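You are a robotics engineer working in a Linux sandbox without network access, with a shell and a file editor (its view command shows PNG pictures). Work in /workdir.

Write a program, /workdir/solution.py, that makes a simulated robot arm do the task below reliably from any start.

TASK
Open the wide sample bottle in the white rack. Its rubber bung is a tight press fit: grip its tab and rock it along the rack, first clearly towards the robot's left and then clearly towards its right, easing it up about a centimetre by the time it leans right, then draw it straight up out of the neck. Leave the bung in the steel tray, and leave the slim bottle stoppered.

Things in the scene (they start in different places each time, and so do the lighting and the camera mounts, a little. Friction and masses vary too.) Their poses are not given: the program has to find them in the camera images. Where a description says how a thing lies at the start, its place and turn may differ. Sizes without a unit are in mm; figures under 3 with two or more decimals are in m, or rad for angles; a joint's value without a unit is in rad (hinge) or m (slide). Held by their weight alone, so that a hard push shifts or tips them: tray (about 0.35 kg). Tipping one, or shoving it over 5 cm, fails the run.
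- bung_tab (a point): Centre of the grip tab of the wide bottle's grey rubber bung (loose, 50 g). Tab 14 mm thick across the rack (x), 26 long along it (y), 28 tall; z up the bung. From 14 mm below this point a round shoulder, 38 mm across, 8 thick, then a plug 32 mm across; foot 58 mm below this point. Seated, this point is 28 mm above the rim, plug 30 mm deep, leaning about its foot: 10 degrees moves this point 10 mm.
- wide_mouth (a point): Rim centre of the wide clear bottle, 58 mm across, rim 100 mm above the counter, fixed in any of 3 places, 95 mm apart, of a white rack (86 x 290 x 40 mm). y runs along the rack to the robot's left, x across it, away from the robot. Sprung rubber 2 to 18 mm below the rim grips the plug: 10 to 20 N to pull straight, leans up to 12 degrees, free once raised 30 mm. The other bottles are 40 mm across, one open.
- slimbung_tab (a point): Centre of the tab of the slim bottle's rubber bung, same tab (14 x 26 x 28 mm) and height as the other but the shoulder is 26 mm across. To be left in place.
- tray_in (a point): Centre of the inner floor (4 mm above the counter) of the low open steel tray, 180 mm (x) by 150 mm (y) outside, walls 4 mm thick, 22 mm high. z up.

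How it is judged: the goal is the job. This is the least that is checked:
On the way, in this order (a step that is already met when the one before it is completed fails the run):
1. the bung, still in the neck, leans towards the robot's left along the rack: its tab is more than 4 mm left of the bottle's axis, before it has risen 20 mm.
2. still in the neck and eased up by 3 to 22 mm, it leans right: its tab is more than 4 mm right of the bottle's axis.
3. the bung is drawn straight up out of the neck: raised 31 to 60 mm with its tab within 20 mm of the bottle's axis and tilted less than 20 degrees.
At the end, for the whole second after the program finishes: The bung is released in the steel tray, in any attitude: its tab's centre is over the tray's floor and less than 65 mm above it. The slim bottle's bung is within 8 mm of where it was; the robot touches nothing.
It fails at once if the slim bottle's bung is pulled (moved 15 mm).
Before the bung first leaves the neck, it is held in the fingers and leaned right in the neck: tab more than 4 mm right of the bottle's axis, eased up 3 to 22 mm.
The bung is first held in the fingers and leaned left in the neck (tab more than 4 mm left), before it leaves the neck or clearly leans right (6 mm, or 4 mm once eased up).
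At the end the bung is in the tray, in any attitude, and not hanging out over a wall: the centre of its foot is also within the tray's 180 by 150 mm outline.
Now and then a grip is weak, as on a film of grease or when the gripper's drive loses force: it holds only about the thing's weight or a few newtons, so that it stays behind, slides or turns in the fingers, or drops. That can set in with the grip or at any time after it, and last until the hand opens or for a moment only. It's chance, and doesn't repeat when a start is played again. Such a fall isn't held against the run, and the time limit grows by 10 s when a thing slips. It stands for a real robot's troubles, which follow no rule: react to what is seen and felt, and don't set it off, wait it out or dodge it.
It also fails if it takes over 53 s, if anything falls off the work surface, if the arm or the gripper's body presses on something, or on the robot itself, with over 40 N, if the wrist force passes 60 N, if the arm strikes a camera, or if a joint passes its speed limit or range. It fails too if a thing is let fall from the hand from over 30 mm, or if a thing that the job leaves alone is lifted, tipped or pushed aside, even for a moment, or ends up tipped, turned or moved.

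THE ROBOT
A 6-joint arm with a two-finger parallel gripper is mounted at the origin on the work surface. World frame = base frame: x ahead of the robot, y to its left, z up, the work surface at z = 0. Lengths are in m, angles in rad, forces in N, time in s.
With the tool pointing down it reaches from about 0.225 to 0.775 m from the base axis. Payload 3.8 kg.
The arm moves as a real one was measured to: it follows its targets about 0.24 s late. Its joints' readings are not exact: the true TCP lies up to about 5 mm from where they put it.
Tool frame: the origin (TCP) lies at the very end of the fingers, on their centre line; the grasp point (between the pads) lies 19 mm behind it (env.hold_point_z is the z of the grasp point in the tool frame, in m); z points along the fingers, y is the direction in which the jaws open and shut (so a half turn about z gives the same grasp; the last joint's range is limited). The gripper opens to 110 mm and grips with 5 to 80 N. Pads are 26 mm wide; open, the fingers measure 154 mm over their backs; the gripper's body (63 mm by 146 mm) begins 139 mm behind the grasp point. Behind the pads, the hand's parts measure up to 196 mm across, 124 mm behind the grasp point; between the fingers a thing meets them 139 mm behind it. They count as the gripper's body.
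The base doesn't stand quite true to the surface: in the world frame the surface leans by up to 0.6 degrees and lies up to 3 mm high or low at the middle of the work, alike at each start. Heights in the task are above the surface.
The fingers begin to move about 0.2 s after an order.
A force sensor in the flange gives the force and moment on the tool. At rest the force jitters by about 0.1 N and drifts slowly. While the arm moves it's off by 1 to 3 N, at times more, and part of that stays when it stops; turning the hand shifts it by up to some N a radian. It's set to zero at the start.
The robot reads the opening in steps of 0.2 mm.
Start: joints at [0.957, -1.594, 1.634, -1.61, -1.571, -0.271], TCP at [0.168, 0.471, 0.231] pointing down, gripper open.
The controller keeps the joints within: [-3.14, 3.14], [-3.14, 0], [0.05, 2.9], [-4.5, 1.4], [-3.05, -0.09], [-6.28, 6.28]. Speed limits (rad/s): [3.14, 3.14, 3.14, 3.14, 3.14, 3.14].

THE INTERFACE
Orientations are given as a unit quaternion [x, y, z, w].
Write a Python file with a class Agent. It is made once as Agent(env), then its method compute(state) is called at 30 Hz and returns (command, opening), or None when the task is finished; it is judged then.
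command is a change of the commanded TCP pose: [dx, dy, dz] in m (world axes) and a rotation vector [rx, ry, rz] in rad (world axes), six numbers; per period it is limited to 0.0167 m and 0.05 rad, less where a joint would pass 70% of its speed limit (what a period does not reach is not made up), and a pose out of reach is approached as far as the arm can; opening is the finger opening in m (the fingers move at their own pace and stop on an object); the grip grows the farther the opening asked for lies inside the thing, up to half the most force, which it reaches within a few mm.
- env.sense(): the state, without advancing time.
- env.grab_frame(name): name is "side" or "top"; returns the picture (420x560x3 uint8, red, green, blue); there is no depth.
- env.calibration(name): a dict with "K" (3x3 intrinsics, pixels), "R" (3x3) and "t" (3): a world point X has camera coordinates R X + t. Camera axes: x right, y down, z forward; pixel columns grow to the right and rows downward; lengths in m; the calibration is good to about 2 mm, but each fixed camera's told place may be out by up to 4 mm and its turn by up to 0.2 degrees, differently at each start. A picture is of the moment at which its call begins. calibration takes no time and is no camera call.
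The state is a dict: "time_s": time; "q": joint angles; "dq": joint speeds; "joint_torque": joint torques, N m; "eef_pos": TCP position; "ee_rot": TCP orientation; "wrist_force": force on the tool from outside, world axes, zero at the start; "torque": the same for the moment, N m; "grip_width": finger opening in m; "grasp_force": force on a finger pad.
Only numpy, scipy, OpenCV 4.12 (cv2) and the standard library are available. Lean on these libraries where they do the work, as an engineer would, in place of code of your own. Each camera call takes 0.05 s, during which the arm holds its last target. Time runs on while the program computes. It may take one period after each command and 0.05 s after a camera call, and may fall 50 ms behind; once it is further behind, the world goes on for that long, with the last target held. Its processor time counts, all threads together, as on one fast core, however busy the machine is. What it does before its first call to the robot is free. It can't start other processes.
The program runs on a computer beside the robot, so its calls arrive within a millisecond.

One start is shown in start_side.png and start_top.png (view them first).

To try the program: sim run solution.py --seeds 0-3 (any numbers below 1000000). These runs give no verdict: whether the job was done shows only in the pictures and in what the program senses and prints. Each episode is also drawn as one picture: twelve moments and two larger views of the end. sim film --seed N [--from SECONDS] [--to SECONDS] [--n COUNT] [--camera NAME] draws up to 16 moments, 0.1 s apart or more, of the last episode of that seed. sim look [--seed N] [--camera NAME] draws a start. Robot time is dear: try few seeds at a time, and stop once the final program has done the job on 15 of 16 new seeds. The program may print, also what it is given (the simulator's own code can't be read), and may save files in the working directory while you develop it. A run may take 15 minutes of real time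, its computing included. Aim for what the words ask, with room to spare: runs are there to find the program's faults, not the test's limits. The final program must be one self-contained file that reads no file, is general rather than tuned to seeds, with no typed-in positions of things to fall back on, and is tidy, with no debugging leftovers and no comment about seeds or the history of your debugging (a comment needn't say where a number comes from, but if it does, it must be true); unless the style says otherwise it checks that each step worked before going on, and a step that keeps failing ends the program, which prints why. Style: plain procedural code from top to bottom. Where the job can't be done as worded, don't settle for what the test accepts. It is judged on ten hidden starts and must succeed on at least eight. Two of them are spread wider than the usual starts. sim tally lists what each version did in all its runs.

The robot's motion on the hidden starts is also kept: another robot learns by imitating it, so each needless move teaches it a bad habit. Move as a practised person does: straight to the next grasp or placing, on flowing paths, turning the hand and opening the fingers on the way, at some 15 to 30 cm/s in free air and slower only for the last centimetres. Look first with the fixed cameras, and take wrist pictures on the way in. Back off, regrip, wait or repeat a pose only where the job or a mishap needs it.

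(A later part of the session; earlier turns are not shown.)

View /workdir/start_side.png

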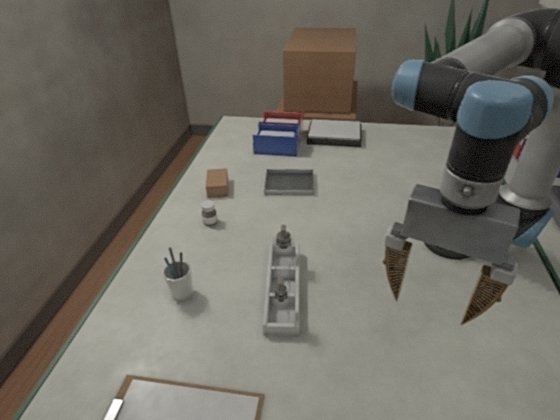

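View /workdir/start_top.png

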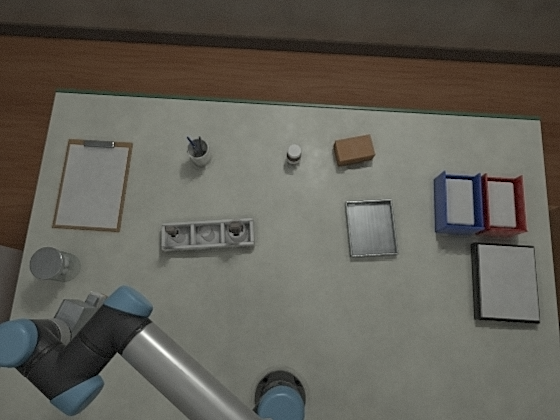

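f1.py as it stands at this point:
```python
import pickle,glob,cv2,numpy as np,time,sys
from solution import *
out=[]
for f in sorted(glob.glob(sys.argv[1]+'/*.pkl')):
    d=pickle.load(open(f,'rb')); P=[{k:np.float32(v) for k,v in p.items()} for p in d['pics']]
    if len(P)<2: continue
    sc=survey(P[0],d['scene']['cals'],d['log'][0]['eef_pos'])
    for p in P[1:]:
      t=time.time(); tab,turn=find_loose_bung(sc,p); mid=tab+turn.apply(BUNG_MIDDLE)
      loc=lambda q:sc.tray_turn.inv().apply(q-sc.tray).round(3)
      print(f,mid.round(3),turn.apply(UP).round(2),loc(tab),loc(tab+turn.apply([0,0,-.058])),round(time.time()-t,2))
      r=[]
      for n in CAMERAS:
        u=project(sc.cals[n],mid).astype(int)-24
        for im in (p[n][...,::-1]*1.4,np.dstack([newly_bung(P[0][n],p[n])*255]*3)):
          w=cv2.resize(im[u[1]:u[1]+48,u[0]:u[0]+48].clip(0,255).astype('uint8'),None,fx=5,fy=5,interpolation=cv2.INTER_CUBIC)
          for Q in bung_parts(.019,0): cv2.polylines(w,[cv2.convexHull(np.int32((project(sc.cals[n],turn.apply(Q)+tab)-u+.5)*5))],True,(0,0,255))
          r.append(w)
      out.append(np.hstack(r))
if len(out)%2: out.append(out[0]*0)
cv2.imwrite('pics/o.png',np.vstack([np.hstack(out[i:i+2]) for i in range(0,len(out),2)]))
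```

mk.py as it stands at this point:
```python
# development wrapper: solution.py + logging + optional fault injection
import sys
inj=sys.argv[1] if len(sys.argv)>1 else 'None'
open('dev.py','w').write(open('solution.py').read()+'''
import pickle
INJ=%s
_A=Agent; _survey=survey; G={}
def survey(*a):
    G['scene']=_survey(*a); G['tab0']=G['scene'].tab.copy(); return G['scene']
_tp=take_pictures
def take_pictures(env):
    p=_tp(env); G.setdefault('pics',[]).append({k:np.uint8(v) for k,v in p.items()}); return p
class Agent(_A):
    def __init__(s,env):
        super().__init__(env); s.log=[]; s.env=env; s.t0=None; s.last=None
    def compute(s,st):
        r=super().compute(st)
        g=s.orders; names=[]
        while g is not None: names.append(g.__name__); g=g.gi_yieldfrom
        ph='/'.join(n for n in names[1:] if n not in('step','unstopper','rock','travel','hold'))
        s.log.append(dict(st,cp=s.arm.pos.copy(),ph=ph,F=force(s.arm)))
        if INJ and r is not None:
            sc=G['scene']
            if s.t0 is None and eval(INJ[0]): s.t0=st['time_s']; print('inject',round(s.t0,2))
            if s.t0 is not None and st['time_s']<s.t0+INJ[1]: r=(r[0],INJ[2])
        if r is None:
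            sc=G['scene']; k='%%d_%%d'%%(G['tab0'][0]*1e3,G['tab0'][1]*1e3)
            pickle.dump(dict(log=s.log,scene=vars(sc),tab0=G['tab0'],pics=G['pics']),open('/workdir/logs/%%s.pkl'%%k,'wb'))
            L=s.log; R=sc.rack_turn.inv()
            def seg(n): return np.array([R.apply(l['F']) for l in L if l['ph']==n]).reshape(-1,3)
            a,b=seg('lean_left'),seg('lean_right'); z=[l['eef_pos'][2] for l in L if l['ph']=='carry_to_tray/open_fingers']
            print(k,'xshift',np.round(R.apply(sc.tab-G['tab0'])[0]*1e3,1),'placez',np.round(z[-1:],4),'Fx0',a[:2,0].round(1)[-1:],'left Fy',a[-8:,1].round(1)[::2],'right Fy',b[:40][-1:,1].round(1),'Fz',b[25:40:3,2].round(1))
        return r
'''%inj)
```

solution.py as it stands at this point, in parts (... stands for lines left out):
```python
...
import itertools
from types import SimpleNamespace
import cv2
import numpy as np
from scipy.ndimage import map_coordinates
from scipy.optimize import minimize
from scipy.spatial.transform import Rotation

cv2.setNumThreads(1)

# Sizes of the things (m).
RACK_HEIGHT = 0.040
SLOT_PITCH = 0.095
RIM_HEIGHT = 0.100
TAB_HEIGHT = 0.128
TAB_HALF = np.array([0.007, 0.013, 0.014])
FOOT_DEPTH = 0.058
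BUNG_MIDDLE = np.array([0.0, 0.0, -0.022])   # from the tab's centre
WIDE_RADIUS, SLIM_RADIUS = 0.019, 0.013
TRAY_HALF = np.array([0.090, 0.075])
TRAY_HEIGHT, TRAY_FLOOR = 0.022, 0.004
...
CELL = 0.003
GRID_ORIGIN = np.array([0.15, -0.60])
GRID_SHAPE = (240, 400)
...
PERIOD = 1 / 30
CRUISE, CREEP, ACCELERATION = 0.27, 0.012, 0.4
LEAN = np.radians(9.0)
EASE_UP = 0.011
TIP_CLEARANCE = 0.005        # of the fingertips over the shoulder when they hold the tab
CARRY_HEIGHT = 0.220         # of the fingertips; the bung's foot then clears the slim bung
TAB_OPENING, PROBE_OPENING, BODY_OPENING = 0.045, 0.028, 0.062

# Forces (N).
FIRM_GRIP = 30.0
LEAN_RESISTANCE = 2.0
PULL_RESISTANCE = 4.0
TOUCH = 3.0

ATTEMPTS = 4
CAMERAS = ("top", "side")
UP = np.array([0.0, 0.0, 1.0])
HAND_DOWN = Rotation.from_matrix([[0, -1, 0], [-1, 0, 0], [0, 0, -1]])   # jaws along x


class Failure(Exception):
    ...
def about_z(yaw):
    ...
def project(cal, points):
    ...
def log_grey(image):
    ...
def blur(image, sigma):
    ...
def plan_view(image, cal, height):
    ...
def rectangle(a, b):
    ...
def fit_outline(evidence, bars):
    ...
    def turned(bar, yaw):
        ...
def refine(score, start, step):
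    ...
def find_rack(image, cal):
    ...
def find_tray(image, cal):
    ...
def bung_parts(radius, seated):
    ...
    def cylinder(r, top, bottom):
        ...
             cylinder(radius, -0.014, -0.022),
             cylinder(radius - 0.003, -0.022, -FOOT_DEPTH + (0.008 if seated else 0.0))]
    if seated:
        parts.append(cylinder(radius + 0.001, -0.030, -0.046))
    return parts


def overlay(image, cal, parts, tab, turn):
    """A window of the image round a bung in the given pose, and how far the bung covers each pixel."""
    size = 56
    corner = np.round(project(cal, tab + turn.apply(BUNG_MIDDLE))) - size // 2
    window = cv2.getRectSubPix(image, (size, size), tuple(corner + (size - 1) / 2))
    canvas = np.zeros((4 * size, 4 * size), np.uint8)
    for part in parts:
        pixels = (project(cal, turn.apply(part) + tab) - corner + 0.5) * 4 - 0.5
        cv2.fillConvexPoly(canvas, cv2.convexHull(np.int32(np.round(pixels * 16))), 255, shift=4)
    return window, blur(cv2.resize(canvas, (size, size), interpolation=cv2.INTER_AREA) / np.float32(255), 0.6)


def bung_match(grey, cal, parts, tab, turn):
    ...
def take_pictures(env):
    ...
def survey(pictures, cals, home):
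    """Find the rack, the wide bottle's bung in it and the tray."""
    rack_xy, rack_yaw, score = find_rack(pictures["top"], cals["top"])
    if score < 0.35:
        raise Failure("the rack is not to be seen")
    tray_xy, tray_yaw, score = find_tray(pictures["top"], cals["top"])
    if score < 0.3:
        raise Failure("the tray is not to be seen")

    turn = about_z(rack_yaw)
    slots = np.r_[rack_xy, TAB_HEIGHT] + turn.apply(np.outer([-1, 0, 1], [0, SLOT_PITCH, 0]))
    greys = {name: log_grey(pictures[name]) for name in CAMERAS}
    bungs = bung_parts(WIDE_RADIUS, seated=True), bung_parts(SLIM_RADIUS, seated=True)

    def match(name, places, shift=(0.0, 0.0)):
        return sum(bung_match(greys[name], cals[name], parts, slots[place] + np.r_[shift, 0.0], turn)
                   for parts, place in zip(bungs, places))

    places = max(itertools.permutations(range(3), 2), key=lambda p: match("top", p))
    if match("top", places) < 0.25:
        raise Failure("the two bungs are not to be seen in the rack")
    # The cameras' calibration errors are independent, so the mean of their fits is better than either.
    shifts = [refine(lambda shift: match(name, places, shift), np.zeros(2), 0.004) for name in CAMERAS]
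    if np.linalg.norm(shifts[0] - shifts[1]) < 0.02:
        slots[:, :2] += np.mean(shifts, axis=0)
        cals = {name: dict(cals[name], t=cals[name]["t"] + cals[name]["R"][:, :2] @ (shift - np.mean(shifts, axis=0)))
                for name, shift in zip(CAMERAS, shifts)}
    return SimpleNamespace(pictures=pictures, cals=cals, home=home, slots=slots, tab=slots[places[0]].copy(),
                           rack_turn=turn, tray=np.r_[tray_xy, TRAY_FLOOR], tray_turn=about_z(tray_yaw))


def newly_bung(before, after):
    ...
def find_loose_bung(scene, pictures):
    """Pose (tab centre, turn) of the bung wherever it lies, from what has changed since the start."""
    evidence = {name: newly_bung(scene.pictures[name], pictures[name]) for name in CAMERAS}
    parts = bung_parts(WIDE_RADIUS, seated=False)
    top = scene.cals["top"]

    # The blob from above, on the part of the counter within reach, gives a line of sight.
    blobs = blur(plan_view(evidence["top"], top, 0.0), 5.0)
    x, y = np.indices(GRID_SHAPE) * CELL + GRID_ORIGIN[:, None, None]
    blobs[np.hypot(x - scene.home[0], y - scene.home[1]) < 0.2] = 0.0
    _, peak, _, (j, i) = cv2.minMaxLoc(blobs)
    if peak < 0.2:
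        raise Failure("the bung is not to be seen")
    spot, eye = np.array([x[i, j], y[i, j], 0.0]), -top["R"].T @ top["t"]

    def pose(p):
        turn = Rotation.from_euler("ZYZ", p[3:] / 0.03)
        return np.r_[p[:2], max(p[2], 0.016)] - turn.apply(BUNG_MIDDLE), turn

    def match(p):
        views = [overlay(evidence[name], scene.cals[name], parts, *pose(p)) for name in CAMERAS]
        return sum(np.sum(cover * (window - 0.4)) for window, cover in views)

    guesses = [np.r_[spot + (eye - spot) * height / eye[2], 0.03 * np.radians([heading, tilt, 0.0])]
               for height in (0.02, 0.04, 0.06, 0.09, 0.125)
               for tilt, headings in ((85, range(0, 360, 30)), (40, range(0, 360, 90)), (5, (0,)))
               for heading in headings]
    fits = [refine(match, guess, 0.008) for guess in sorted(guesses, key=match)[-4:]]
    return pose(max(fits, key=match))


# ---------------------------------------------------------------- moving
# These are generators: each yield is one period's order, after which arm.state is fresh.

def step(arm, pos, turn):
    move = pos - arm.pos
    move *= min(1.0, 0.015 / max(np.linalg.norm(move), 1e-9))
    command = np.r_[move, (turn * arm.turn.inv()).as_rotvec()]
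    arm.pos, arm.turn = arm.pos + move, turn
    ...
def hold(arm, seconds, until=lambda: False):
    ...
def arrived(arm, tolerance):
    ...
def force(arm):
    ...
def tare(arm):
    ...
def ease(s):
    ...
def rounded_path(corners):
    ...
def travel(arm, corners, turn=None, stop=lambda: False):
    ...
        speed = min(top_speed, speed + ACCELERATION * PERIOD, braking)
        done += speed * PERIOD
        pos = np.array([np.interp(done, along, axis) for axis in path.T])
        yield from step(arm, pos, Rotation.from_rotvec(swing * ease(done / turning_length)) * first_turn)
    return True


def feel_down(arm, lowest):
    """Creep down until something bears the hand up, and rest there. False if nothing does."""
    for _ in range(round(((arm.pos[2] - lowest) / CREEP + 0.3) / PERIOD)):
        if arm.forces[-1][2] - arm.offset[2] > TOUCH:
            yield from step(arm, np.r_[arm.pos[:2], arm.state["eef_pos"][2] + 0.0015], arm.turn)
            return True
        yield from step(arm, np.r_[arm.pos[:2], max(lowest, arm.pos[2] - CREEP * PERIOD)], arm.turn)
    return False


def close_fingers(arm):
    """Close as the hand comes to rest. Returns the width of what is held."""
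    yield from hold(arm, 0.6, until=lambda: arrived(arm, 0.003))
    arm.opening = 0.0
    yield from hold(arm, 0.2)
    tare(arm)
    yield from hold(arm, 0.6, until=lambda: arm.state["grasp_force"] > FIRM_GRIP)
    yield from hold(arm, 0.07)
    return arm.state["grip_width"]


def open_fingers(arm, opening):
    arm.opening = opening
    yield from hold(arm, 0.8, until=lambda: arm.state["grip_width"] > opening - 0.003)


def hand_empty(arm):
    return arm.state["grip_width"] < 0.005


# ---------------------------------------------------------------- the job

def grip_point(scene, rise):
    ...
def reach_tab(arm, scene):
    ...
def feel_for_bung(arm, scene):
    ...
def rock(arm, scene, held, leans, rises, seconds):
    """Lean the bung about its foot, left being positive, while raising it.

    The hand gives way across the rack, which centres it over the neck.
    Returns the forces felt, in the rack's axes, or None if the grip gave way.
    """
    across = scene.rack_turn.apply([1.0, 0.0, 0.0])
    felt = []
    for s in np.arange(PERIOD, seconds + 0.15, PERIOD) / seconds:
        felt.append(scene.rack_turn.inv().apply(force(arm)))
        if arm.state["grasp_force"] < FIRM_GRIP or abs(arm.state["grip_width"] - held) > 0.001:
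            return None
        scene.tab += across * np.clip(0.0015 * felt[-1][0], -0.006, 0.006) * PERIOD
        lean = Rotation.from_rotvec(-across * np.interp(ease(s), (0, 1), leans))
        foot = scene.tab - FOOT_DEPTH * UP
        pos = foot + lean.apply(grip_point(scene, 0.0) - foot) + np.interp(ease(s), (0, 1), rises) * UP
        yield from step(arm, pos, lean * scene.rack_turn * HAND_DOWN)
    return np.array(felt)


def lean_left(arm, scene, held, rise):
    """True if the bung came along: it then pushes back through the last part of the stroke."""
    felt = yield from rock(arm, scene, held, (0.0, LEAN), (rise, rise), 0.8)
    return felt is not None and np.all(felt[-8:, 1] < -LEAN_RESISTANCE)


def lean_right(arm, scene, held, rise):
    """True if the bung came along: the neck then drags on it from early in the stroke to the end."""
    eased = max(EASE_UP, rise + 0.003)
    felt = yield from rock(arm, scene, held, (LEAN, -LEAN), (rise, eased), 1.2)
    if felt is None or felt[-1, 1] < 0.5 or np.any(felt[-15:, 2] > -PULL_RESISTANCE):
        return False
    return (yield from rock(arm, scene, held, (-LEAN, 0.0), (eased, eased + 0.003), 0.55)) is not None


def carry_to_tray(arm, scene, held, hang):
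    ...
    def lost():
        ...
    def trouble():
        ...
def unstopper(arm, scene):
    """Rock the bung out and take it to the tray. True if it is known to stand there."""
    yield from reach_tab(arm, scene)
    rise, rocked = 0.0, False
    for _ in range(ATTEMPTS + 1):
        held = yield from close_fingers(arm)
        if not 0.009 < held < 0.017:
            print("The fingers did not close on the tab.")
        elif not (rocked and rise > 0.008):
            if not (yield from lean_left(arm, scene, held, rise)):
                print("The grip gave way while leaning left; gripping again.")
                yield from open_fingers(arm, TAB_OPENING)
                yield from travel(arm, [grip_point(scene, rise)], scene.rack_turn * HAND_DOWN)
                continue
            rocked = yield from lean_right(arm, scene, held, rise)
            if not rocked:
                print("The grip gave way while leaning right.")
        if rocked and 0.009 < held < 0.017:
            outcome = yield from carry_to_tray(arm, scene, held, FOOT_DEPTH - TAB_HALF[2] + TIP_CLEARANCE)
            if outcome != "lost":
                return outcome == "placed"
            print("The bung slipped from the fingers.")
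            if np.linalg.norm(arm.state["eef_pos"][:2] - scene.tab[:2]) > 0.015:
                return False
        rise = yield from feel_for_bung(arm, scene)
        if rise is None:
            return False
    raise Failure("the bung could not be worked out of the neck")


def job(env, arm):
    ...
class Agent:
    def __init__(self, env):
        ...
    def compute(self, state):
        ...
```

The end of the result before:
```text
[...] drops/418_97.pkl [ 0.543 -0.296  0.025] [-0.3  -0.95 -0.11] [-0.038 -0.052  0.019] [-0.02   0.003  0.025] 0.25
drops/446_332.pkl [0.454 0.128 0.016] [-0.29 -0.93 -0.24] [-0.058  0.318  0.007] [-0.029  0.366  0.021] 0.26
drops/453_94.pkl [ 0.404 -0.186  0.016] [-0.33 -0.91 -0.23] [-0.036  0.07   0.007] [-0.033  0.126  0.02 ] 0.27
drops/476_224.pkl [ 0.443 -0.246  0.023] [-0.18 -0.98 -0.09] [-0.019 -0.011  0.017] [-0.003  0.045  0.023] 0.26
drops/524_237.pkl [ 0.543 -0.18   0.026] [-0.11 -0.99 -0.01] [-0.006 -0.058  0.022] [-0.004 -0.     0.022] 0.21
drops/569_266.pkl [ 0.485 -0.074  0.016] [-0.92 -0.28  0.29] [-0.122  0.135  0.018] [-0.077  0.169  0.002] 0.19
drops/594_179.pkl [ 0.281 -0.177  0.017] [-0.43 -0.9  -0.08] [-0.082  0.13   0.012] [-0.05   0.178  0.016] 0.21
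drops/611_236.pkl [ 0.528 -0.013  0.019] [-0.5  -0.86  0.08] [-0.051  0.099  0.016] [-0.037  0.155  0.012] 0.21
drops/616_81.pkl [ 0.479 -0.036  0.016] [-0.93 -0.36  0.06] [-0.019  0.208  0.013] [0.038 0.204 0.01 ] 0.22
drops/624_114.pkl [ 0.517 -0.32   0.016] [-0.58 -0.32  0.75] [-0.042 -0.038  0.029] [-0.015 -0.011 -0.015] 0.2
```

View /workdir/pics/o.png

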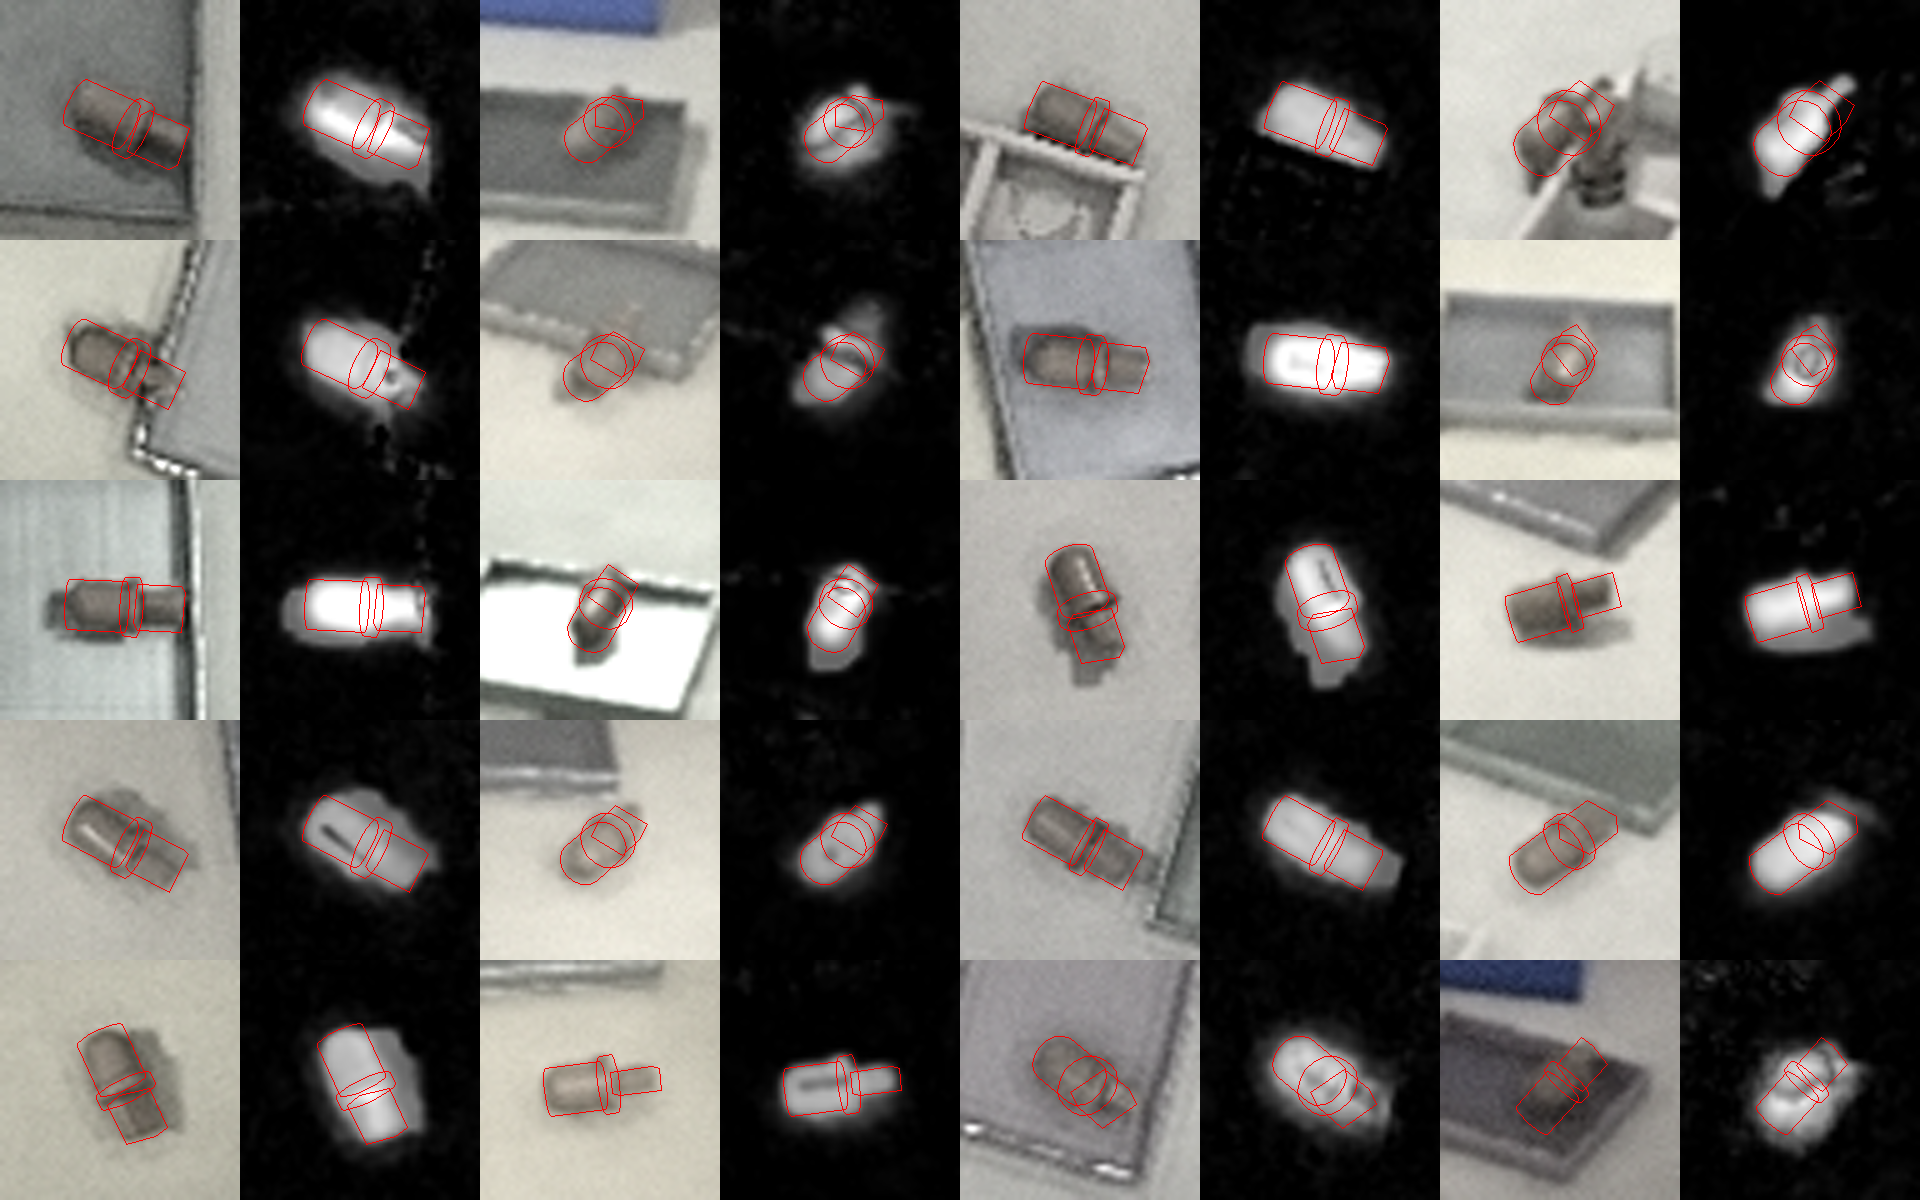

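```bash
cd /workdir; python3 - <<'E'
import pickle,glob,numpy as np
np.set_printoptions(precision=1,suppress=True,linewidth=220)
for f in glob.glob('drops/*.pkl'):
    d=pickle.load(open(f,'rb')); R=d['scene']['rack_turn'].inv()
    seg=lambda n:np.array([R.apply(l['F']) for l in d['log'] if l['ph']==n])
    print(-seg('lean_left')[-28:,1][10::2], -seg('lean_right')[:40,2][12::3])
s=open('solution.py').read()
s=s.replace('''        return np.r_[p[:2], max(p[2], 0.016)] - turn.apply(BUNG_MIDDLE), turn
''','''        tab = p[:3] - turn.apply(BUNG_MIDDLE)
        return tab - min(0.0, lowest_point(tab, turn)) * UP, turn
''')
s=s.replace('''    parts = bung_parts(WIDE_RADIUS, seated=False)
    top =''','''    top =''').replace("scene.cals[name], parts, *pose(p))","scene.cals[name], LOOSE_BUNG, *pose(p))")
s=s.replace('''def overlay(''','''LOOSE_BUNG = bung_parts(WIDE_RADIUS, seated=False)


def lowest_point(tab, turn):
    return tab[2] + turn.apply(np.vstack(LOOSE_BUNG))[:, 2].min()


def overlay(''')
s=s.replace("slots=slots, tab=slots[places[0]].copy(),\n                           rack_turn=turn,","slots=slots,\n                           tab=slots[places[0]].copy(), slim_tab=slots[places[1]], rack_turn=turn,\n                          ")
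s=s.replace('''
# ---------------------------------------------------------------- moving''','''
def lies_in_tray(scene, tab, turn):
    ends = scene.tray_turn.inv().apply([tab, tab - turn.apply(FOOT_DEPTH * UP)] - scene.tray)
    return np.all(np.abs(ends[:, :2]) < TRAY_HALF - 0.014)


def clearance(scene, points):
    """Least distance of the points from the rack, its bottles and the tray's walls; negative inside."""
    in_rack = np.abs(scene.rack_turn.inv().apply(points - scene.slots[1])[:, :2])
    in_tray = np.abs(scene.tray_turn.inv().apply(points - scene.tray)[:, :2])
    obstacles = [((in_rack - RACK_HALF).max(axis=1), RACK_HEIGHT),
                 (np.abs((in_tray - TRAY_HALF).max(axis=1) + 0.002) - 0.002, TRAY_HEIGHT)]
    for centre, radius, top in [(scene.tab, 0.029, RIM_HEIGHT), (scene.slim_tab, 0.020, TAB_HEIGHT + TAB_HALF[2]),
                                *((slot, 0.020, RIM_HEIGHT) for slot in scene.slots)]:
        obstacles.append((np.linalg.norm(points[:, :2] - centre[:2], axis=1) - radius, top))
    return min(np.maximum(beside, points[:, 2] - top).min() for beside, top in obstacles)


def plan_pick(scene, tab, turn):
    """Choose a grip from above on the loose bung. Returns fingertip point, jaw heading, opening, clearance."""
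    axis = turn.apply(UP)
    middle = tab + turn.apply(BUNG_MIDDLE)
    heading = np.arctan2(axis[1], axis[0])
    lying = abs(axis[2]) < 0.8
    # Each option: the point gripped, the jaws' heading, the opening and a handicap.
    options = [(middle - shift * axis, heading + np.pi / 2 + skew, opening,
                0.01 * abs(skew) + 0.1 * abs(shift - 0.006) + 0.4 * (BODY_OPENING - opening))
               for shift in (-0.002, 0.006, 0.014, 0.022)
               for skew in np.radians((-20, 0, 20) if lying else range(-90, 90, 15))
               for opening in (BODY_OPENING, BODY_OPENING - 0.010)]
    if abs(axis[2]) < 0.4:
        options.append((middle, heading, 0.096, 0.008))

    plans = []
    for (point, jaws, opening, handicap), depth in itertools.product(options, (0.012, 0.006)):
        tip = np.r_[point[:2], max(point[2] - depth, 0.006)]
        wedges = [(side * (opening / 2 + back * min(0.004 + 0.47 * h, 0.043)), edge, h)
                  for side in (-1, 1) for back in (0, 0.5, 1) for edge in (-0.013, 0, 0.013)
                  for h in np.arange(0, 0.15, 0.01)]
        room = clearance(scene, tip + about_z(jaws).apply(wedges))
        plans.append((min(room, 0.012) - handicap + 0.5 * depth, tip, jaws, opening, room))
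    return max(plans, key=lambda plan: plan[0])[1:]


# ---------------------------------------------------------------- moving''')
s=s.replace("RACK_HEIGHT = 0.040\n","RACK_HALF = np.array([0.043, 0.145])\nRACK_HEIGHT = 0.040\n")
s=s.replace('''def feel_down(arm, lowest):
    """Creep down until something bears the hand up, and rest there. False if nothing does."""
    for _ in range(round(((arm.pos[2] - lowest) / CREEP + 0.3) / PERIOD)):
''','''def feel_down(arm, lowest, stop=lambda: False):
    """Creep down until something bears the hand up, and rest there. False if nothing does."""
    for _ in range(round(((arm.pos[2] - lowest) / CREEP + 0.3) / PERIOD)):
        if stop():
            break
''')
a=s.index('def lean_left'); b=s.index('class Agent')
s=s[:a]+'''def kept_up(resistance, least, periods):
    """True if a resistance held through the last periods and never gave way once it had built up."""
    built_up = np.maximum.accumulate(resistance) > 1.5 * least
    built_up[-periods:] = True
    return np.all(resistance[built_up] > least)


def lean_left(arm, scene, held, rise):
    """True if the bung came along, which shows in its pushing back."""
    felt = yield from rock(arm, scene, held, (0.0, LEAN), (rise, rise), 0.8)
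    return felt is not None and kept_up(-felt[:, 1], LEAN_RESISTANCE, 8)


def lean_right(arm, scene, held, lean, rise):
    """Ease the bung up and over to the right, then upright. True if the neck dragged on it throughout."""
    eased = max(EASE_UP, rise + 0.004)
    felt = yield from rock(arm, scene, held, (lean, -LEAN), (rise, eased), 1.2 if lean else 0.8)
    if felt is None or not kept_up(-felt[:, 2], PULL_RESISTANCE, 16 if lean else 3):
        return False
    yield from rock(arm, scene, held, (-LEAN, 0.0), (eased, eased + 0.003), 0.55)
    return True


def carry_to_tray(arm, scene, held, hang, doubt):
    """Draw the bung straight up, take it over and set it down.

    It reaches `hang` below the fingertips, give or take `doubt`.
    Returns "placed", "lost" if it left the fingers, or "unsure" if it may have moved in them.
    """
    level = scene.tray + hang * UP
    slid = False

    def lost():
        nonlocal slid
        slid |= grip_changed(arm, held)
        return hand_empty(arm)

    def lost_or_hanging_low():
        return lost() or (slid and np.linalg.norm(arm.pos - level) < 0.04)

    corners = [np.r_[arm.pos[:2], CARRY_HEIGHT], np.r_[level[:2], CARRY_HEIGHT], level + doubt * UP]
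    yield from travel(arm, corners, stop=lost_or_hanging_low)
    touched = yield from feel_down(arm, level[2] - 0.012, stop=lost)
    if hand_empty(arm):
        return "lost"
    yield from open_fingers(arm, held + 0.025)
    yield from travel(arm, [arm.pos + 0.07 * UP])
    yield from hold(arm, 0.6, until=lambda: arrived(arm, 0.01))
    return "placed" if touched and not slid else "unsure"


def unstopper(arm, scene):
    """Rock the bung out and take it to the tray. True if it is known to stand there."""
    yield from reach_tab(arm, scene)
    rise, rocked = 0.0, False
    for _ in range(ATTEMPTS):
        held = yield from close_fingers(arm)
        on_tab = 0.009 < held < 0.017
        if not on_tab:
            print("The fingers did not close on the tab.")
        elif rise < 0.006:
            if not (yield from lean_left(arm, scene, held, rise)):
                print("The grip gave way while leaning left.")
                yield from open_fingers(arm, TAB_OPENING)
                yield from travel(arm, [grip_point(scene, rise)], scene.rack_turn * HAND_DOWN)
                continue
            rocked = yield from lean_right(arm, scene, held, LEAN, rise)
        elif not rocked:
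            rocked = yield from lean_right(arm, scene, held, 0.0, rise)

        if on_tab and not rocked:
            print("The grip gave way while leaning right.")
        elif on_tab and grip_changed(arm, held):
            print("The grip gave way before the draw.")
        elif on_tab:
            outcome = yield from carry_to_tray(arm, scene, held, FOOT_DEPTH - TAB_HALF[2] + TIP_CLEARANCE, 0.006)
            if outcome != "lost":
                return outcome == "placed"
            print("The bung slipped from the fingers.")
            if np.linalg.norm(arm.state["eef_pos"][:2] - scene.tab[:2]) > 0.015:
                return False

        rise = yield from feel_for_bung(arm, scene)
        if rise is None and not rocked:
            raise Failure("the bung is not to be felt in the neck")
        if rise is None:
            return False
    raise Failure("the bung could not be worked out of the neck")


def retrieve(arm, scene, tab, turn):
    """Pick the bung up where it has come to rest and put it in the tray. True if it is known to be there."""
    tip, jaws, opening, room = plan_pick(scene, tab, turn)
    if room < -0.002 or not 0.225 < np.linalg.norm(tip[:2]) < 0.775:
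        raise Failure("the fingers cannot get at the fallen bung")
    hand = min((about_z(jaws + half_turn) * HAND_DOWN for half_turn in (0.0, np.pi)),
               key=lambda option: (option * arm.turn.inv()).magnitude())
    arm.opening = opening
    yield from travel(arm, [np.r_[tip[:2], CARRY_HEIGHT], tip + (0.006 if room > 0.01 else 0.025) * UP], hand)
    yield from feel_down(arm, tip[2])
    held = yield from close_fingers(arm)
    if held > 0.009:
        hang = max(arm.pos[2] - lowest_point(tab, turn), 0.0)
        return (yield from carry_to_tray(arm, scene, held, hang, 0.012)) == "placed"
    print("The fingers missed the fallen bung.")
    yield from open_fingers(arm, opening)
    return False


def job(env, arm):
    home_turn = arm.turn
    scene = survey(take_pictures(env), {name: env.calibration(name) for name in CAMERAS}, arm.pos)
    done = yield from unstopper(arm, scene)
    for attempts_left in range(ATTEMPTS, -1, -1):
        if done:
            break
        # With the arm back where it began, the pictures differ from the first ones only by the bung.
        yield from travel(arm, [np.r_[arm.pos[:2], scene.home[2]], scene.home], home_turn)
        yield from hold(arm, 1.0, until=lambda: arrived(arm, 0.002))
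        tab, turn = find_loose_bung(scene, take_pictures(env))
        if lies_in_tray(scene, tab, turn):
            break
        if not attempts_left:
            raise Failure("the fallen bung could not be brought to the tray")
        done = yield from retrieve(arm, scene, tab, turn)
    print("The bung is in the tray.")


'''+s[b:]
s=s.replace('''def hand_empty(arm):''','''def grip_changed(arm, held):
    return arm.state["grasp_force"] < FIRM_GRIP or abs(arm.state["grip_width"] - held) > 0.0009


def hand_empty(arm):''')
s=s.replace('''        if arm.state["grasp_force"] < FIRM_GRIP or abs(arm.state["grip_width"] - held) > 0.001:''','''        if grip_changed(arm, held):''')
s=s.replace("ATTEMPTS = 4","ATTEMPTS = 5").replace("LEAN_RESISTANCE = 2.0","LEAN_RESISTANCE = 1.9")
open('solution.py','w').write(s)
E
cat >> f1.py <<'E'
E
sed -i 's/round(time.time()-t,2))/lies_in_tray(sc,tab,turn),[np.round(x,3) for x in plan_pick(sc,tab,turn)],round(time.time()-t,2))/' f1.py; python3 f1.py drops
```

```text
[0.5 2.1 2.2 2.1 3.  3.  2.9 3.3 3.3] [0.8 4.9 7.  9.2 9.6 9.5 9.6 9.3 9.3 9.7]
[2.  2.1 2.6 2.7 3.  3.8 4.2 4.2 4.7] [3.6 5.9 7.5 8.4 8.7 8.1 7.8 8.1 7.9 7.9]
[1.3 2.1 2.4 2.8 3.  2.6 3.  2.9 3.1] [-4.1  4.1  7.7  9.5  9.8 10.   9.8 10.4  9.8 10. ]
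[1.5 2.2 2.7 3.  2.9 3.1 3.1 3.3 3.4] [0.7 4.2 6.7 7.9 7.9 8.2 7.9 7.7 7.9 7.8]
[1.5 1.8 1.9 2.9 3.  3.7 3.4 3.5 3.5] [1.3 4.8 7.3 9.1 9.3 9.1 9.1 9.1 8.5 8.5]
[1.7 2.6 2.6 3.6 3.9 4.  3.7 3.9 4.1] [-1.4  5.2  8.   9.   9.2  9.1  9.1  9.1  8.7  8.9]
[0.5 0.8 1.5 2.4 3.  3.6 3.7 3.6 3.8] [ 2.8  6.1  7.5  9.1  9.6 10.1  9.7  9.7  9.4  9.6]
[1.5 1.8 2.2 2.7 3.  3.3 3.4 3.8 3.8] [3.2 5.  7.  8.3 7.8 8.  7.8 7.2 6.7 6.6]
[0.7 1.5 1.6 1.7 2.4 2.8 2.9 3.  3.1] [-0.   4.1  7.1  7.6  7.8  7.4  7.5  7.6  7.2  7. ]
[1.7 2.2 3.2 3.  3.1 4.2 4.5 4.4 4.3] [0.8 6.3 8.2 9.4 9.8 9.8 9.5 9.1 9.  8.9]
drops/418_97.pkl [ 0.542 -0.296  0.025] [-0.27 -0.95 -0.16] [-0.038 -0.052  0.018] [-0.021  0.003  0.027] True [array([ 0.544, -0.29 ,  0.014]), np.float64(-0.28), np.float64(0.062), np.float64(0.012)] 0.29
drops/446_332.pkl [0.453 0.13  0.02 ] [-0.29 -0.93 -0.22] [-0.058  0.32   0.011] [-0.029  0.368  0.024] False [array([0.453, 0.13 , 0.008]), np.float64(-1.868), np.float64(0.096), np.float64(0.005)] 0.2
drops/453_94.pkl [ 0.403 -0.185  0.02 ] [-0.32 -0.93 -0.19] [-0.036  0.071  0.012] [-0.034  0.127  0.023] False [array([ 0.408, -0.172,  0.011]), np.float64(-0.336), np.float64(0.062), np.float64(0.016)] 0.2
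drops/476_224.pkl [ 0.443 -0.246  0.023] [-0.18 -0.98 -0.09] [-0.019 -0.011  0.017] [-0.003  0.045  0.023] True [array([ 0.444, -0.24 ,  0.012]), np.float64(-0.18), np.float64(0.062), np.float64(0.024)] 0.2
drops/524_237.pkl [ 0.543 -0.18   0.026] [-0.11 -0.99 -0.01] [-0.006 -0.058  0.022] [-0.004 -0.     0.022] True [array([ 0.544, -0.174,  0.014]), np.float64(-0.111), np.float64(0.062), np.float64(0.026)] 0.23
drops/569_266.pkl [ 0.486 -0.072  0.02 ] [ 0.95  0.25 -0.19] [-0.088  0.163  0.012] [-0.134  0.131  0.023] False [array([ 0.48 , -0.073,  0.009]), np.float64(1.825), np.float64(0.062), np.float64(0.025)] 0.2
drops/594_179.pkl [ 0.281 -0.177  0.019] [-0.42 -0.91 -0.05] [-0.081  0.131  0.014] [-0.05   0.179  0.017] False [array([ 0.284, -0.171,  0.008]), np.float64(-0.432), np.float64(0.062), np.float64(0.036)] 0.2
drops/611_236.pkl [ 0.528 -0.012  0.019] [-0.5  -0.86  0.02] [-0.052  0.1    0.015] [-0.037  0.156  0.014] False [array([ 0.531, -0.007,  0.007]), np.float64(-0.529), np.float64(0.062), np.float64(0.025)] 0.2
drops/616_81.pkl [ 0.478 -0.035  0.019] [-0.93 -0.35  0.08] [-0.019  0.209  0.016] [0.038 0.205 0.012] False [array([ 0.484, -0.033,  0.006]), np.float64(-1.208), np.float64(0.062), np.float64(0.064)] 0.22
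drops/624_114.pkl [ 0.515 -0.322  0.019] [-0.52 -0.85  0.08] [-0.039 -0.051  0.016] [-0.024  0.005  0.012] True [array([ 0.526, -0.303,  0.006]), np.float64(-0.545), np.float64(0.062), np.float64(0.012)] 0.21
```

```bash
cd /workdir; python3 - <<'E'
s=open('solution.py').read()
s=s.replace('''    fits = [refine(match, guess, 0.008) for guess in sorted(guesses, key=match)[-4:]]
    return pose(max(fits, key=match))
''','''    best = max((refine(match, guess, 0.008) for guess in sorted(guesses, key=match)[-4:]), key=match)
    end_for_end = refine(match, best + [0, 0, 0, 0, ARM_OF_TURN * np.pi, 0], 0.004)
    return pose(max(best, end_for_end, key=match))
''').replace("p[3:] / 0.03","p[3:] / ARM_OF_TURN").replace("0.03 * np.radians([heading","ARM_OF_TURN * np.radians([heading").replace("ARM_OF_TURN","lever")
s=s.replace('''    def pose(p):
''','''    lever = 0.03   # scales the angles of a pose to lengths, so that one step size suits all six numbers

    def pose(p):
''')
s=s.replace('''until=lambda: arm.state["grasp_force"] > FIRM_GRIP)
    yield from hold(arm, 0.07)''','''until=lambda: arm.state["grasp_force"] > TOUCH or hand_empty(arm))
    yield from hold(arm, 0.1)''')
s=s.replace('''    held = yield from close_fingers(arm)
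    if held > 0.009:
''','''    held = yield from close_fingers(arm)
    if held > 0.009 and grip_changed(arm, held):
        print("The grip on the fallen bung is weak.")
        yield from open_fingers(arm, opening)
        held = yield from close_fingers(arm)
    if held > 0.009:
''')
open('solution.py','w').write(s)
m=open('mk.py').read()
m=m.replace('''        r=super().compute(st)
''','''        if INJ and len(INJ)>3 and s.t0 is not None and st['time_s']<s.t0+INJ[1]+.3 and s.arm.opening==0 and not getattr(s,'off',0) and st['grip_width']>.011: st=dict(st,grasp_force=40.,grip_width=s.w)
        elif s.t0 is None: s.w=st['grip_width']
        r=super().compute(st)
        if s.t0 is not None and s.arm.opening>0: s.off=1
''').replace("if s.t0 is not None and st['time_s']<s.t0+INJ[1]:","if s.t0 is not None and not getattr(s,'off',0) and st['time_s']<s.t0+INJ[1]:")
m=m.replace("print(k,","print(k,'end',round(st['time_s'],1),")
open('mk.py','w').write(m)
E
rm logs/*
python3 mk.py "('ph==\"carry_to_tray\" and np.linalg.norm(st[\"eef_pos\"][:2]-sc.tab[:2])>np.linalg.norm(sc.tray[:2]-sc.tab[:2])*(0.03+0.7*((G[\"tab0\"][0]*1e4)%1))*0.6',0.3,0.02)"; sim run dev.py --seeds 10-15 | grep -v -e printed
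```

```text
seed 10: ran (23.69 s, 0.39 s of it while the program computed)
  peaks (forces smoothed over 0.04 s; joint_speed as a share of its limit): {'wrist_N': 15.01, 'joint_speed': 0.29}
    inject 8.12
    The bung slipped from the fingers.
    The bung is in the tray.
    594_179 end 22.4 xshift 1.0 placez [] Fx0 [0.2] left Fy [-3.4 -4.2 -4.4 -4.3] right Fy [3.] Fz [-8.7 -8.1 -7.9 -8.1 -7.8]
seed 11: ran (23.0 s, 0.33 s of it while the program computed)
  peaks (forces smoothed over 0.04 s; joint_speed as a share of its limit): {'wrist_N': 16.01, 'joint_speed': 0.29}
    inject 7.59
    The bung slipped from the fingers.
    The bung is in the tray.
    453_94 end 21.7 xshift 0.9 placez [] Fx0 [-1.5] left Fy [-3.1 -2.7 -3.  -2.9] right Fy [2.6] Fz [-8.9 -8.4 -8.7 -8.5 -8.7]
seed 12: ran (22.71 s, 0.38 s of it while the program computed)
  peaks (forces smoothed over 0.04 s; joint_speed as a share of its limit): {'wrist_N': 11.4, 'joint_speed': 0.24}
    inject 7.55
    The bung slipped from the fingers.
    The bung is in the tray.
    524_237 end 21.4 xshift -0.0 placez [] Fx0 [-1.] left Fy [-2.9 -3.  -3.7 -3.7] right Fy [3.] Fz [-7.9 -7.9 -7.8 -7.5 -7.9]
seed 13: ran (22.42 s, 0.42 s of it while the program computed)
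  peaks (forces smoothed over 0.04 s; joint_speed as a share of its limit): {'wrist_N': 12.25, 'joint_speed': 0.24}
    inject 7.57
    The bung slipped from the fingers.
    The bung is in the tray.
    611_236 end 21.1 xshift -2.6 placez [] Fx0 [-4.3] left Fy [-3.4 -3.9 -3.9 -3.7] right Fy [2.7] Fz [-9.1 -8.6 -9.1 -8.8 -8.3]
seed 14: ran (22.99 s, 0.39 s of it while the program computed)
  peaks (forces smoothed over 0.04 s; joint_speed as a share of its limit): {'wrist_N': 9.9, 'joint_speed': 0.32}
    inject 7.74
    The bung slipped from the fingers.
    The bung is in the tray.
    569_266 end 21.7 xshift 0.9 placez [] Fx0 [-0.4] left Fy [-3.1 -3.3 -3.3 -3.6] right Fy [2.7] Fz [ -9.7 -10.1  -9.6  -9.9 -10.1]
seed 15: ran (21.83 s, 0.43 s of it while the program computed)
  peaks (forces smoothed over 0.04 s; joint_speed as a share of its limit): {'wrist_N': 9.4, 'joint_speed': 0.26}
    inject 6.8
    The bung slipped from the fingers.
    The bung is in the tray.
    446_332 end 20.5 xshift 1.6 placez [] Fx0 [1.1] left Fy [-3.6 -3.6 -4.  -4.5] right Fy [2.9] Fz [-8.  -7.9 -7.1 -6.8 -7. ]
seed 10 drawn, picture: /workdir/pics/film_40_10.png
seed 11 drawn, picture: /workdir/pics/film_40_11.png
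seed 12 drawn, picture: /workdir/pics/film_40_12.png
seed 13 drawn, picture: /workdir/pics/film_40_13.png
seed 14 drawn, picture: /workdir/pics/film_40_14.png
seed 15 drawn, picture: /workdir/pics/film_40_15.png
6 run
```

```bash
cd /workdir; cat > ends.py <<'E'
import cv2,sys,glob,numpy as np
fs=sorted(glob.glob('pics/film_%s_*.png'%sys.argv[1]),key=lambda f:int(f[:-4].split('_')[-1]))
o=[]
for f in fs:
    im=cv2.imread(f)[675:]; w=cv2.resize(im[130:350,740:1020],None,fx=1.9,fy=1.9,interpolation=cv2.INTER_CUBIC)
    cv2.putText(w,f[:-4].split('_')[-1],(5,25),0,.8,(0,255,255),2); o.append(cv2.convertScaleAbs(w,alpha=1.3))
k=4 if len(o)>6 else 3
while len(o)%k:o.append(o[0]*0)
cv2.imwrite('pics/e.png',np.vstack([np.hstack(o[i:i+k]) for i in range(0,len(o),k)]))
E
python3 ends.py 40; mkdir -p drops2; cp logs/* drops2; python3 f1.py drops2
```

View /workdir/pics/e.png

View /workdir/pics/film_40_15.png

```text
drops2/446_332.pkl [0.693 0.147 0.019] [ 0.28 -0.96 -0.03] [0.192 0.272 0.014] [0.19  0.33  0.016] False [array([0.692, 0.153, 0.007]), np.float64(0.281), np.float64(0.062), np.float64(0.172)] 0.22
drops2/453_94.pkl [ 0.378 -0.148  0.02 ] [-0.53 -0.82 -0.2 ] [-0.078  0.099  0.011] [-0.062  0.154  0.023] False [array([ 0.381, -0.144,  0.009]), np.float64(-0.573), np.float64(0.062), np.float64(0.024)] 0.21
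drops2/524_237.pkl [ 0.506 -0.039  0.02 ] [-0.52 -0.84 -0.17] [-0.065  0.083  0.012] [-0.039  0.134  0.022] False [array([ 0.517, -0.021,  0.012]), np.float64(-0.557), np.float64(0.062), np.float64(0.015)] 0.29
drops2/569_266.pkl [ 0.472 -0.044  0.019] [-0.6  -0.8   0.02] [-0.134  0.15   0.015] [-0.118  0.206  0.014] False [array([ 0.476, -0.039,  0.007]), np.float64(-0.646), np.float64(0.062), np.float64(0.07)] 0.26
drops2/594_179.pkl [ 0.396 -0.133  0.019] [-0.84 -0.54 -0.  ] [0.031 0.162 0.015] [0.083 0.186 0.015] False [array([ 0.401, -0.13 ,  0.007]), np.float64(-1.003), np.float64(0.062), np.float64(0.04)] 0.28
drops2/611_236.pkl [ 0.548 -0.033  0.019] [0.63 0.78 0.05] [-0.01   0.13   0.016] [-0.033  0.077  0.013] False [array([ 0.544, -0.037,  0.007]), np.float64(2.814), np.float64(0.062), np.float64(0.014)] 0.22
```

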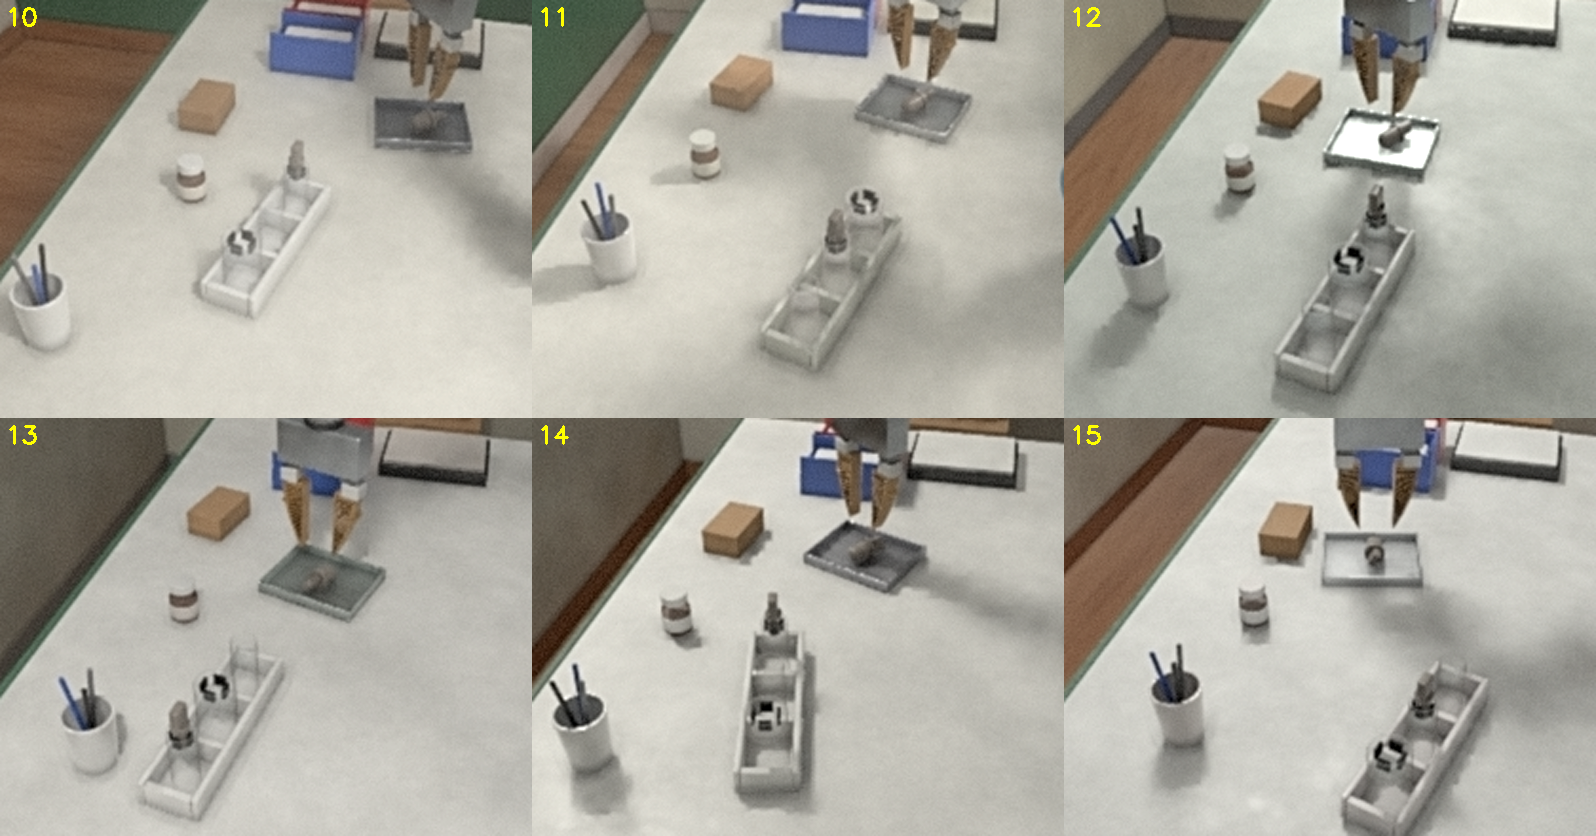

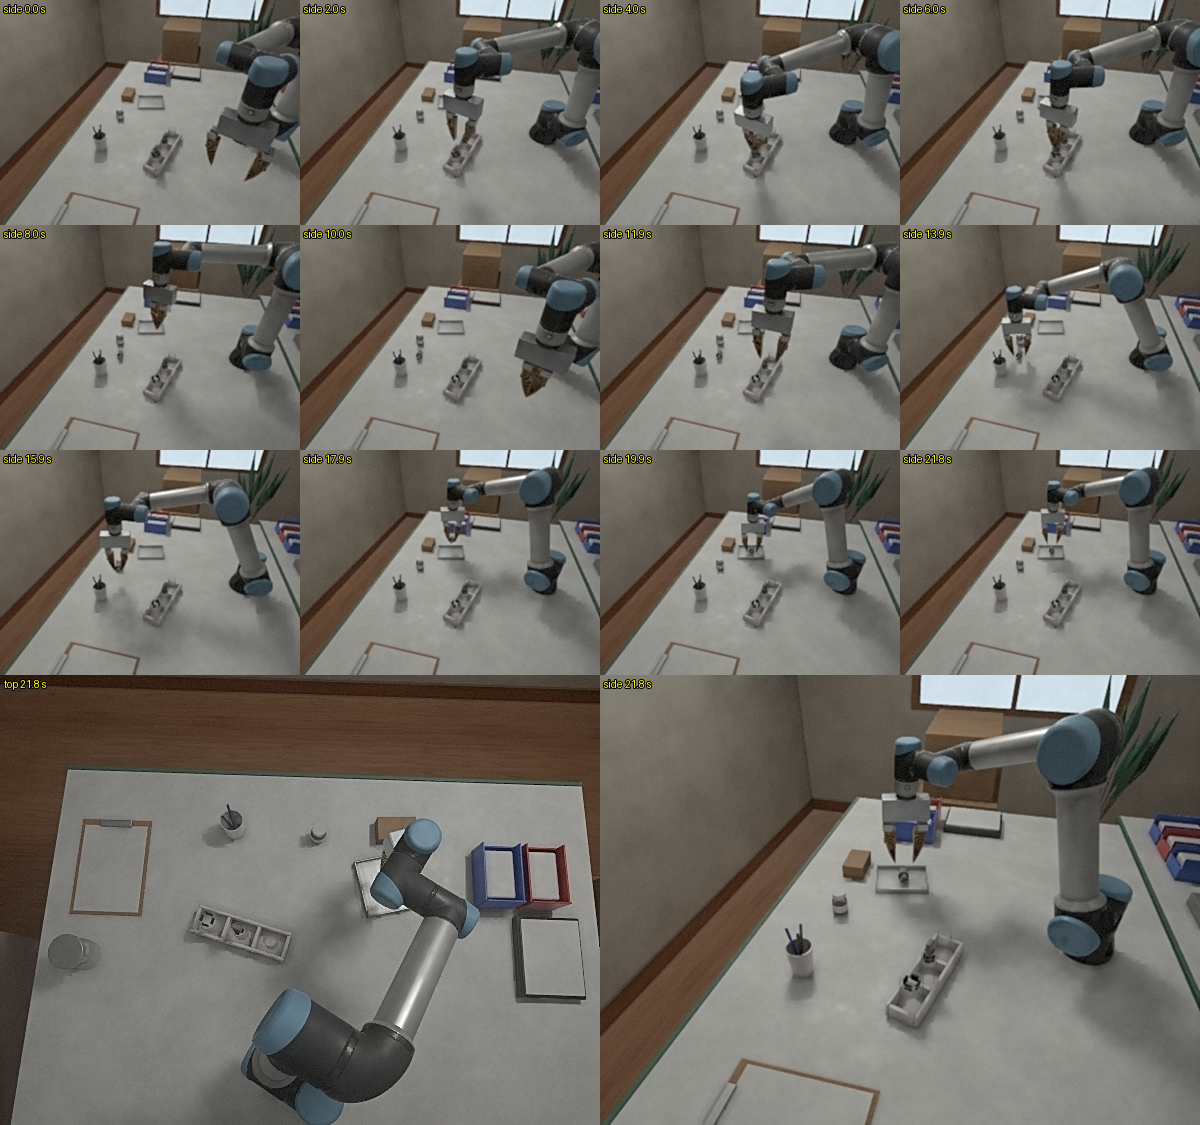

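```bash
cd /workdir; rm logs/*
python3 mk.py "('(ph==\"lean_left\", ph==\"lean_right\" and st[\"eef_pos\"][2]>.1225, ph==\"lean_right\" and st[\"eef_pos\"][2]>.1265, ph==\"carry_to_tray\", ph==\"carry_to_tray\" and st[\"eef_pos\"][2]>.1345, ph==\"lean_right\")[[652,579,490,488,487,558].index(min([652,579,490,488,487,558],key=lambda x:abs(x+.5-G[\"tab0\"][0]*1e3)))]',3,0.0137,1)"; sim run dev.py --seeds 0-5 | grep -v -e printed
```

```text
seed 0: ran (18.24 s, 0.21 s of it while the program computed)
  peaks (forces smoothed over 0.04 s; joint_speed as a share of its limit): {'wrist_N': 16.57, 'joint_speed': 0.2}
    inject 3.98
    The grip gave way while leaning right.
    The bung is in the tray.
    652_146 end 16.9 xshift 0.3 placez [0.0532] Fx0 [-0.5] left Fy [-4.2 -4.3 -4.4 -5.2] right Fy [2.7] Fz [-3.4 -2.9 -2.3 -1.5 -1.1]
seed 1: ran (17.46 s, 0.26 s of it while the program computed)
  peaks (forces smoothed over 0.04 s; joint_speed as a share of its limit): {'wrist_N': 9.24, 'joint_speed': 0.32}
    inject 5.59
    The grip gave way while leaning right.
    The bung is in the tray.
    579_103 end 16.2 xshift 2.8 placez [0.0534] Fx0 [1.7] left Fy [-2.5 -2.9 -3.2 -3.7] right Fy [2.3] Fz [-7.9 -8.1 -8.3 -6.2 -4.2]
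seed 2: ran (14.12 s, 0.32 s of it while the program computed)
  peaks (forces smoothed over 0.04 s; joint_speed as a share of its limit): {'wrist_N': 9.74, 'joint_speed': 0.24}
    inject 5.45
    The bung slipped from the fingers.
    Stopped: the bung is not to be seen.
    490_219 end 12.7 xshift -4.3 placez [] Fx0 [-6.] left Fy [-3.9 -4.  -4.  -4. ] right Fy [3.5] Fz [-10.3  -9.7 -10.3  -9.7  -9. ]
seed 3: ran (16.38 s, 0.25 s of it while the program computed)
  peaks (forces smoothed over 0.04 s; joint_speed as a share of its limit): {'wrist_N': 15.74, 'joint_speed': 0.31}
    inject 7.15
    The bung slipped from the fingers.
    Stopped: the bung is not to be seen.
    488_-69 end 15.0 xshift -0.1 placez [] Fx0 [-2.] left Fy [-2.5 -3.1 -3.1 -3.3] right Fy [2.4] Fz [-10.2  -9.1  -9.3  -9.   -9.1]
seed 4: ran (12.23 s, 0.2 s of it while the program computed)
  peaks (forces smoothed over 0.04 s; joint_speed as a share of its limit): {'wrist_N': 13.12, 'joint_speed': 0.2}
    inject 6.47
    The bung is in the tray.
    487_254 end 10.9 xshift 1.4 placez [0.056] Fx0 [-0.1] left Fy [-3.3 -3.9 -4.1 -4.1] right Fy [3.] Fz [-8.6 -8.8 -8.3 -8.2 -8.2]
seed 5: ran (18.04 s, 0.21 s of it while the program computed)
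  peaks (forces smoothed over 0.04 s; joint_speed as a share of its limit): {'wrist_N': 15.21, 'joint_speed': 0.21}
    inject 4.38
    The grip gave way while leaning right.
    The bung is in the tray.
    558_268 end 16.7 xshift 0.2 placez [0.0532] Fx0 [-0.7] left Fy [-3.5 -4.1 -4.9 -4.7] right Fy [1.7] Fz [-4.1 -3.7 -3.2 -2.9 -1.9]
seed 0 drawn, picture: /workdir/pics/film_46_0.png
seed 1 drawn, picture: /workdir/pics/film_46_1.png
seed 2 drawn, picture: /workdir/pics/film_46_2.png
seed 3 drawn, picture: /workdir/pics/film_46_3.png
seed 4 drawn, picture: /workdir/pics/film_46_4.png
seed 5 drawn, picture: /workdir/pics/film_46_5.png
6 run
```

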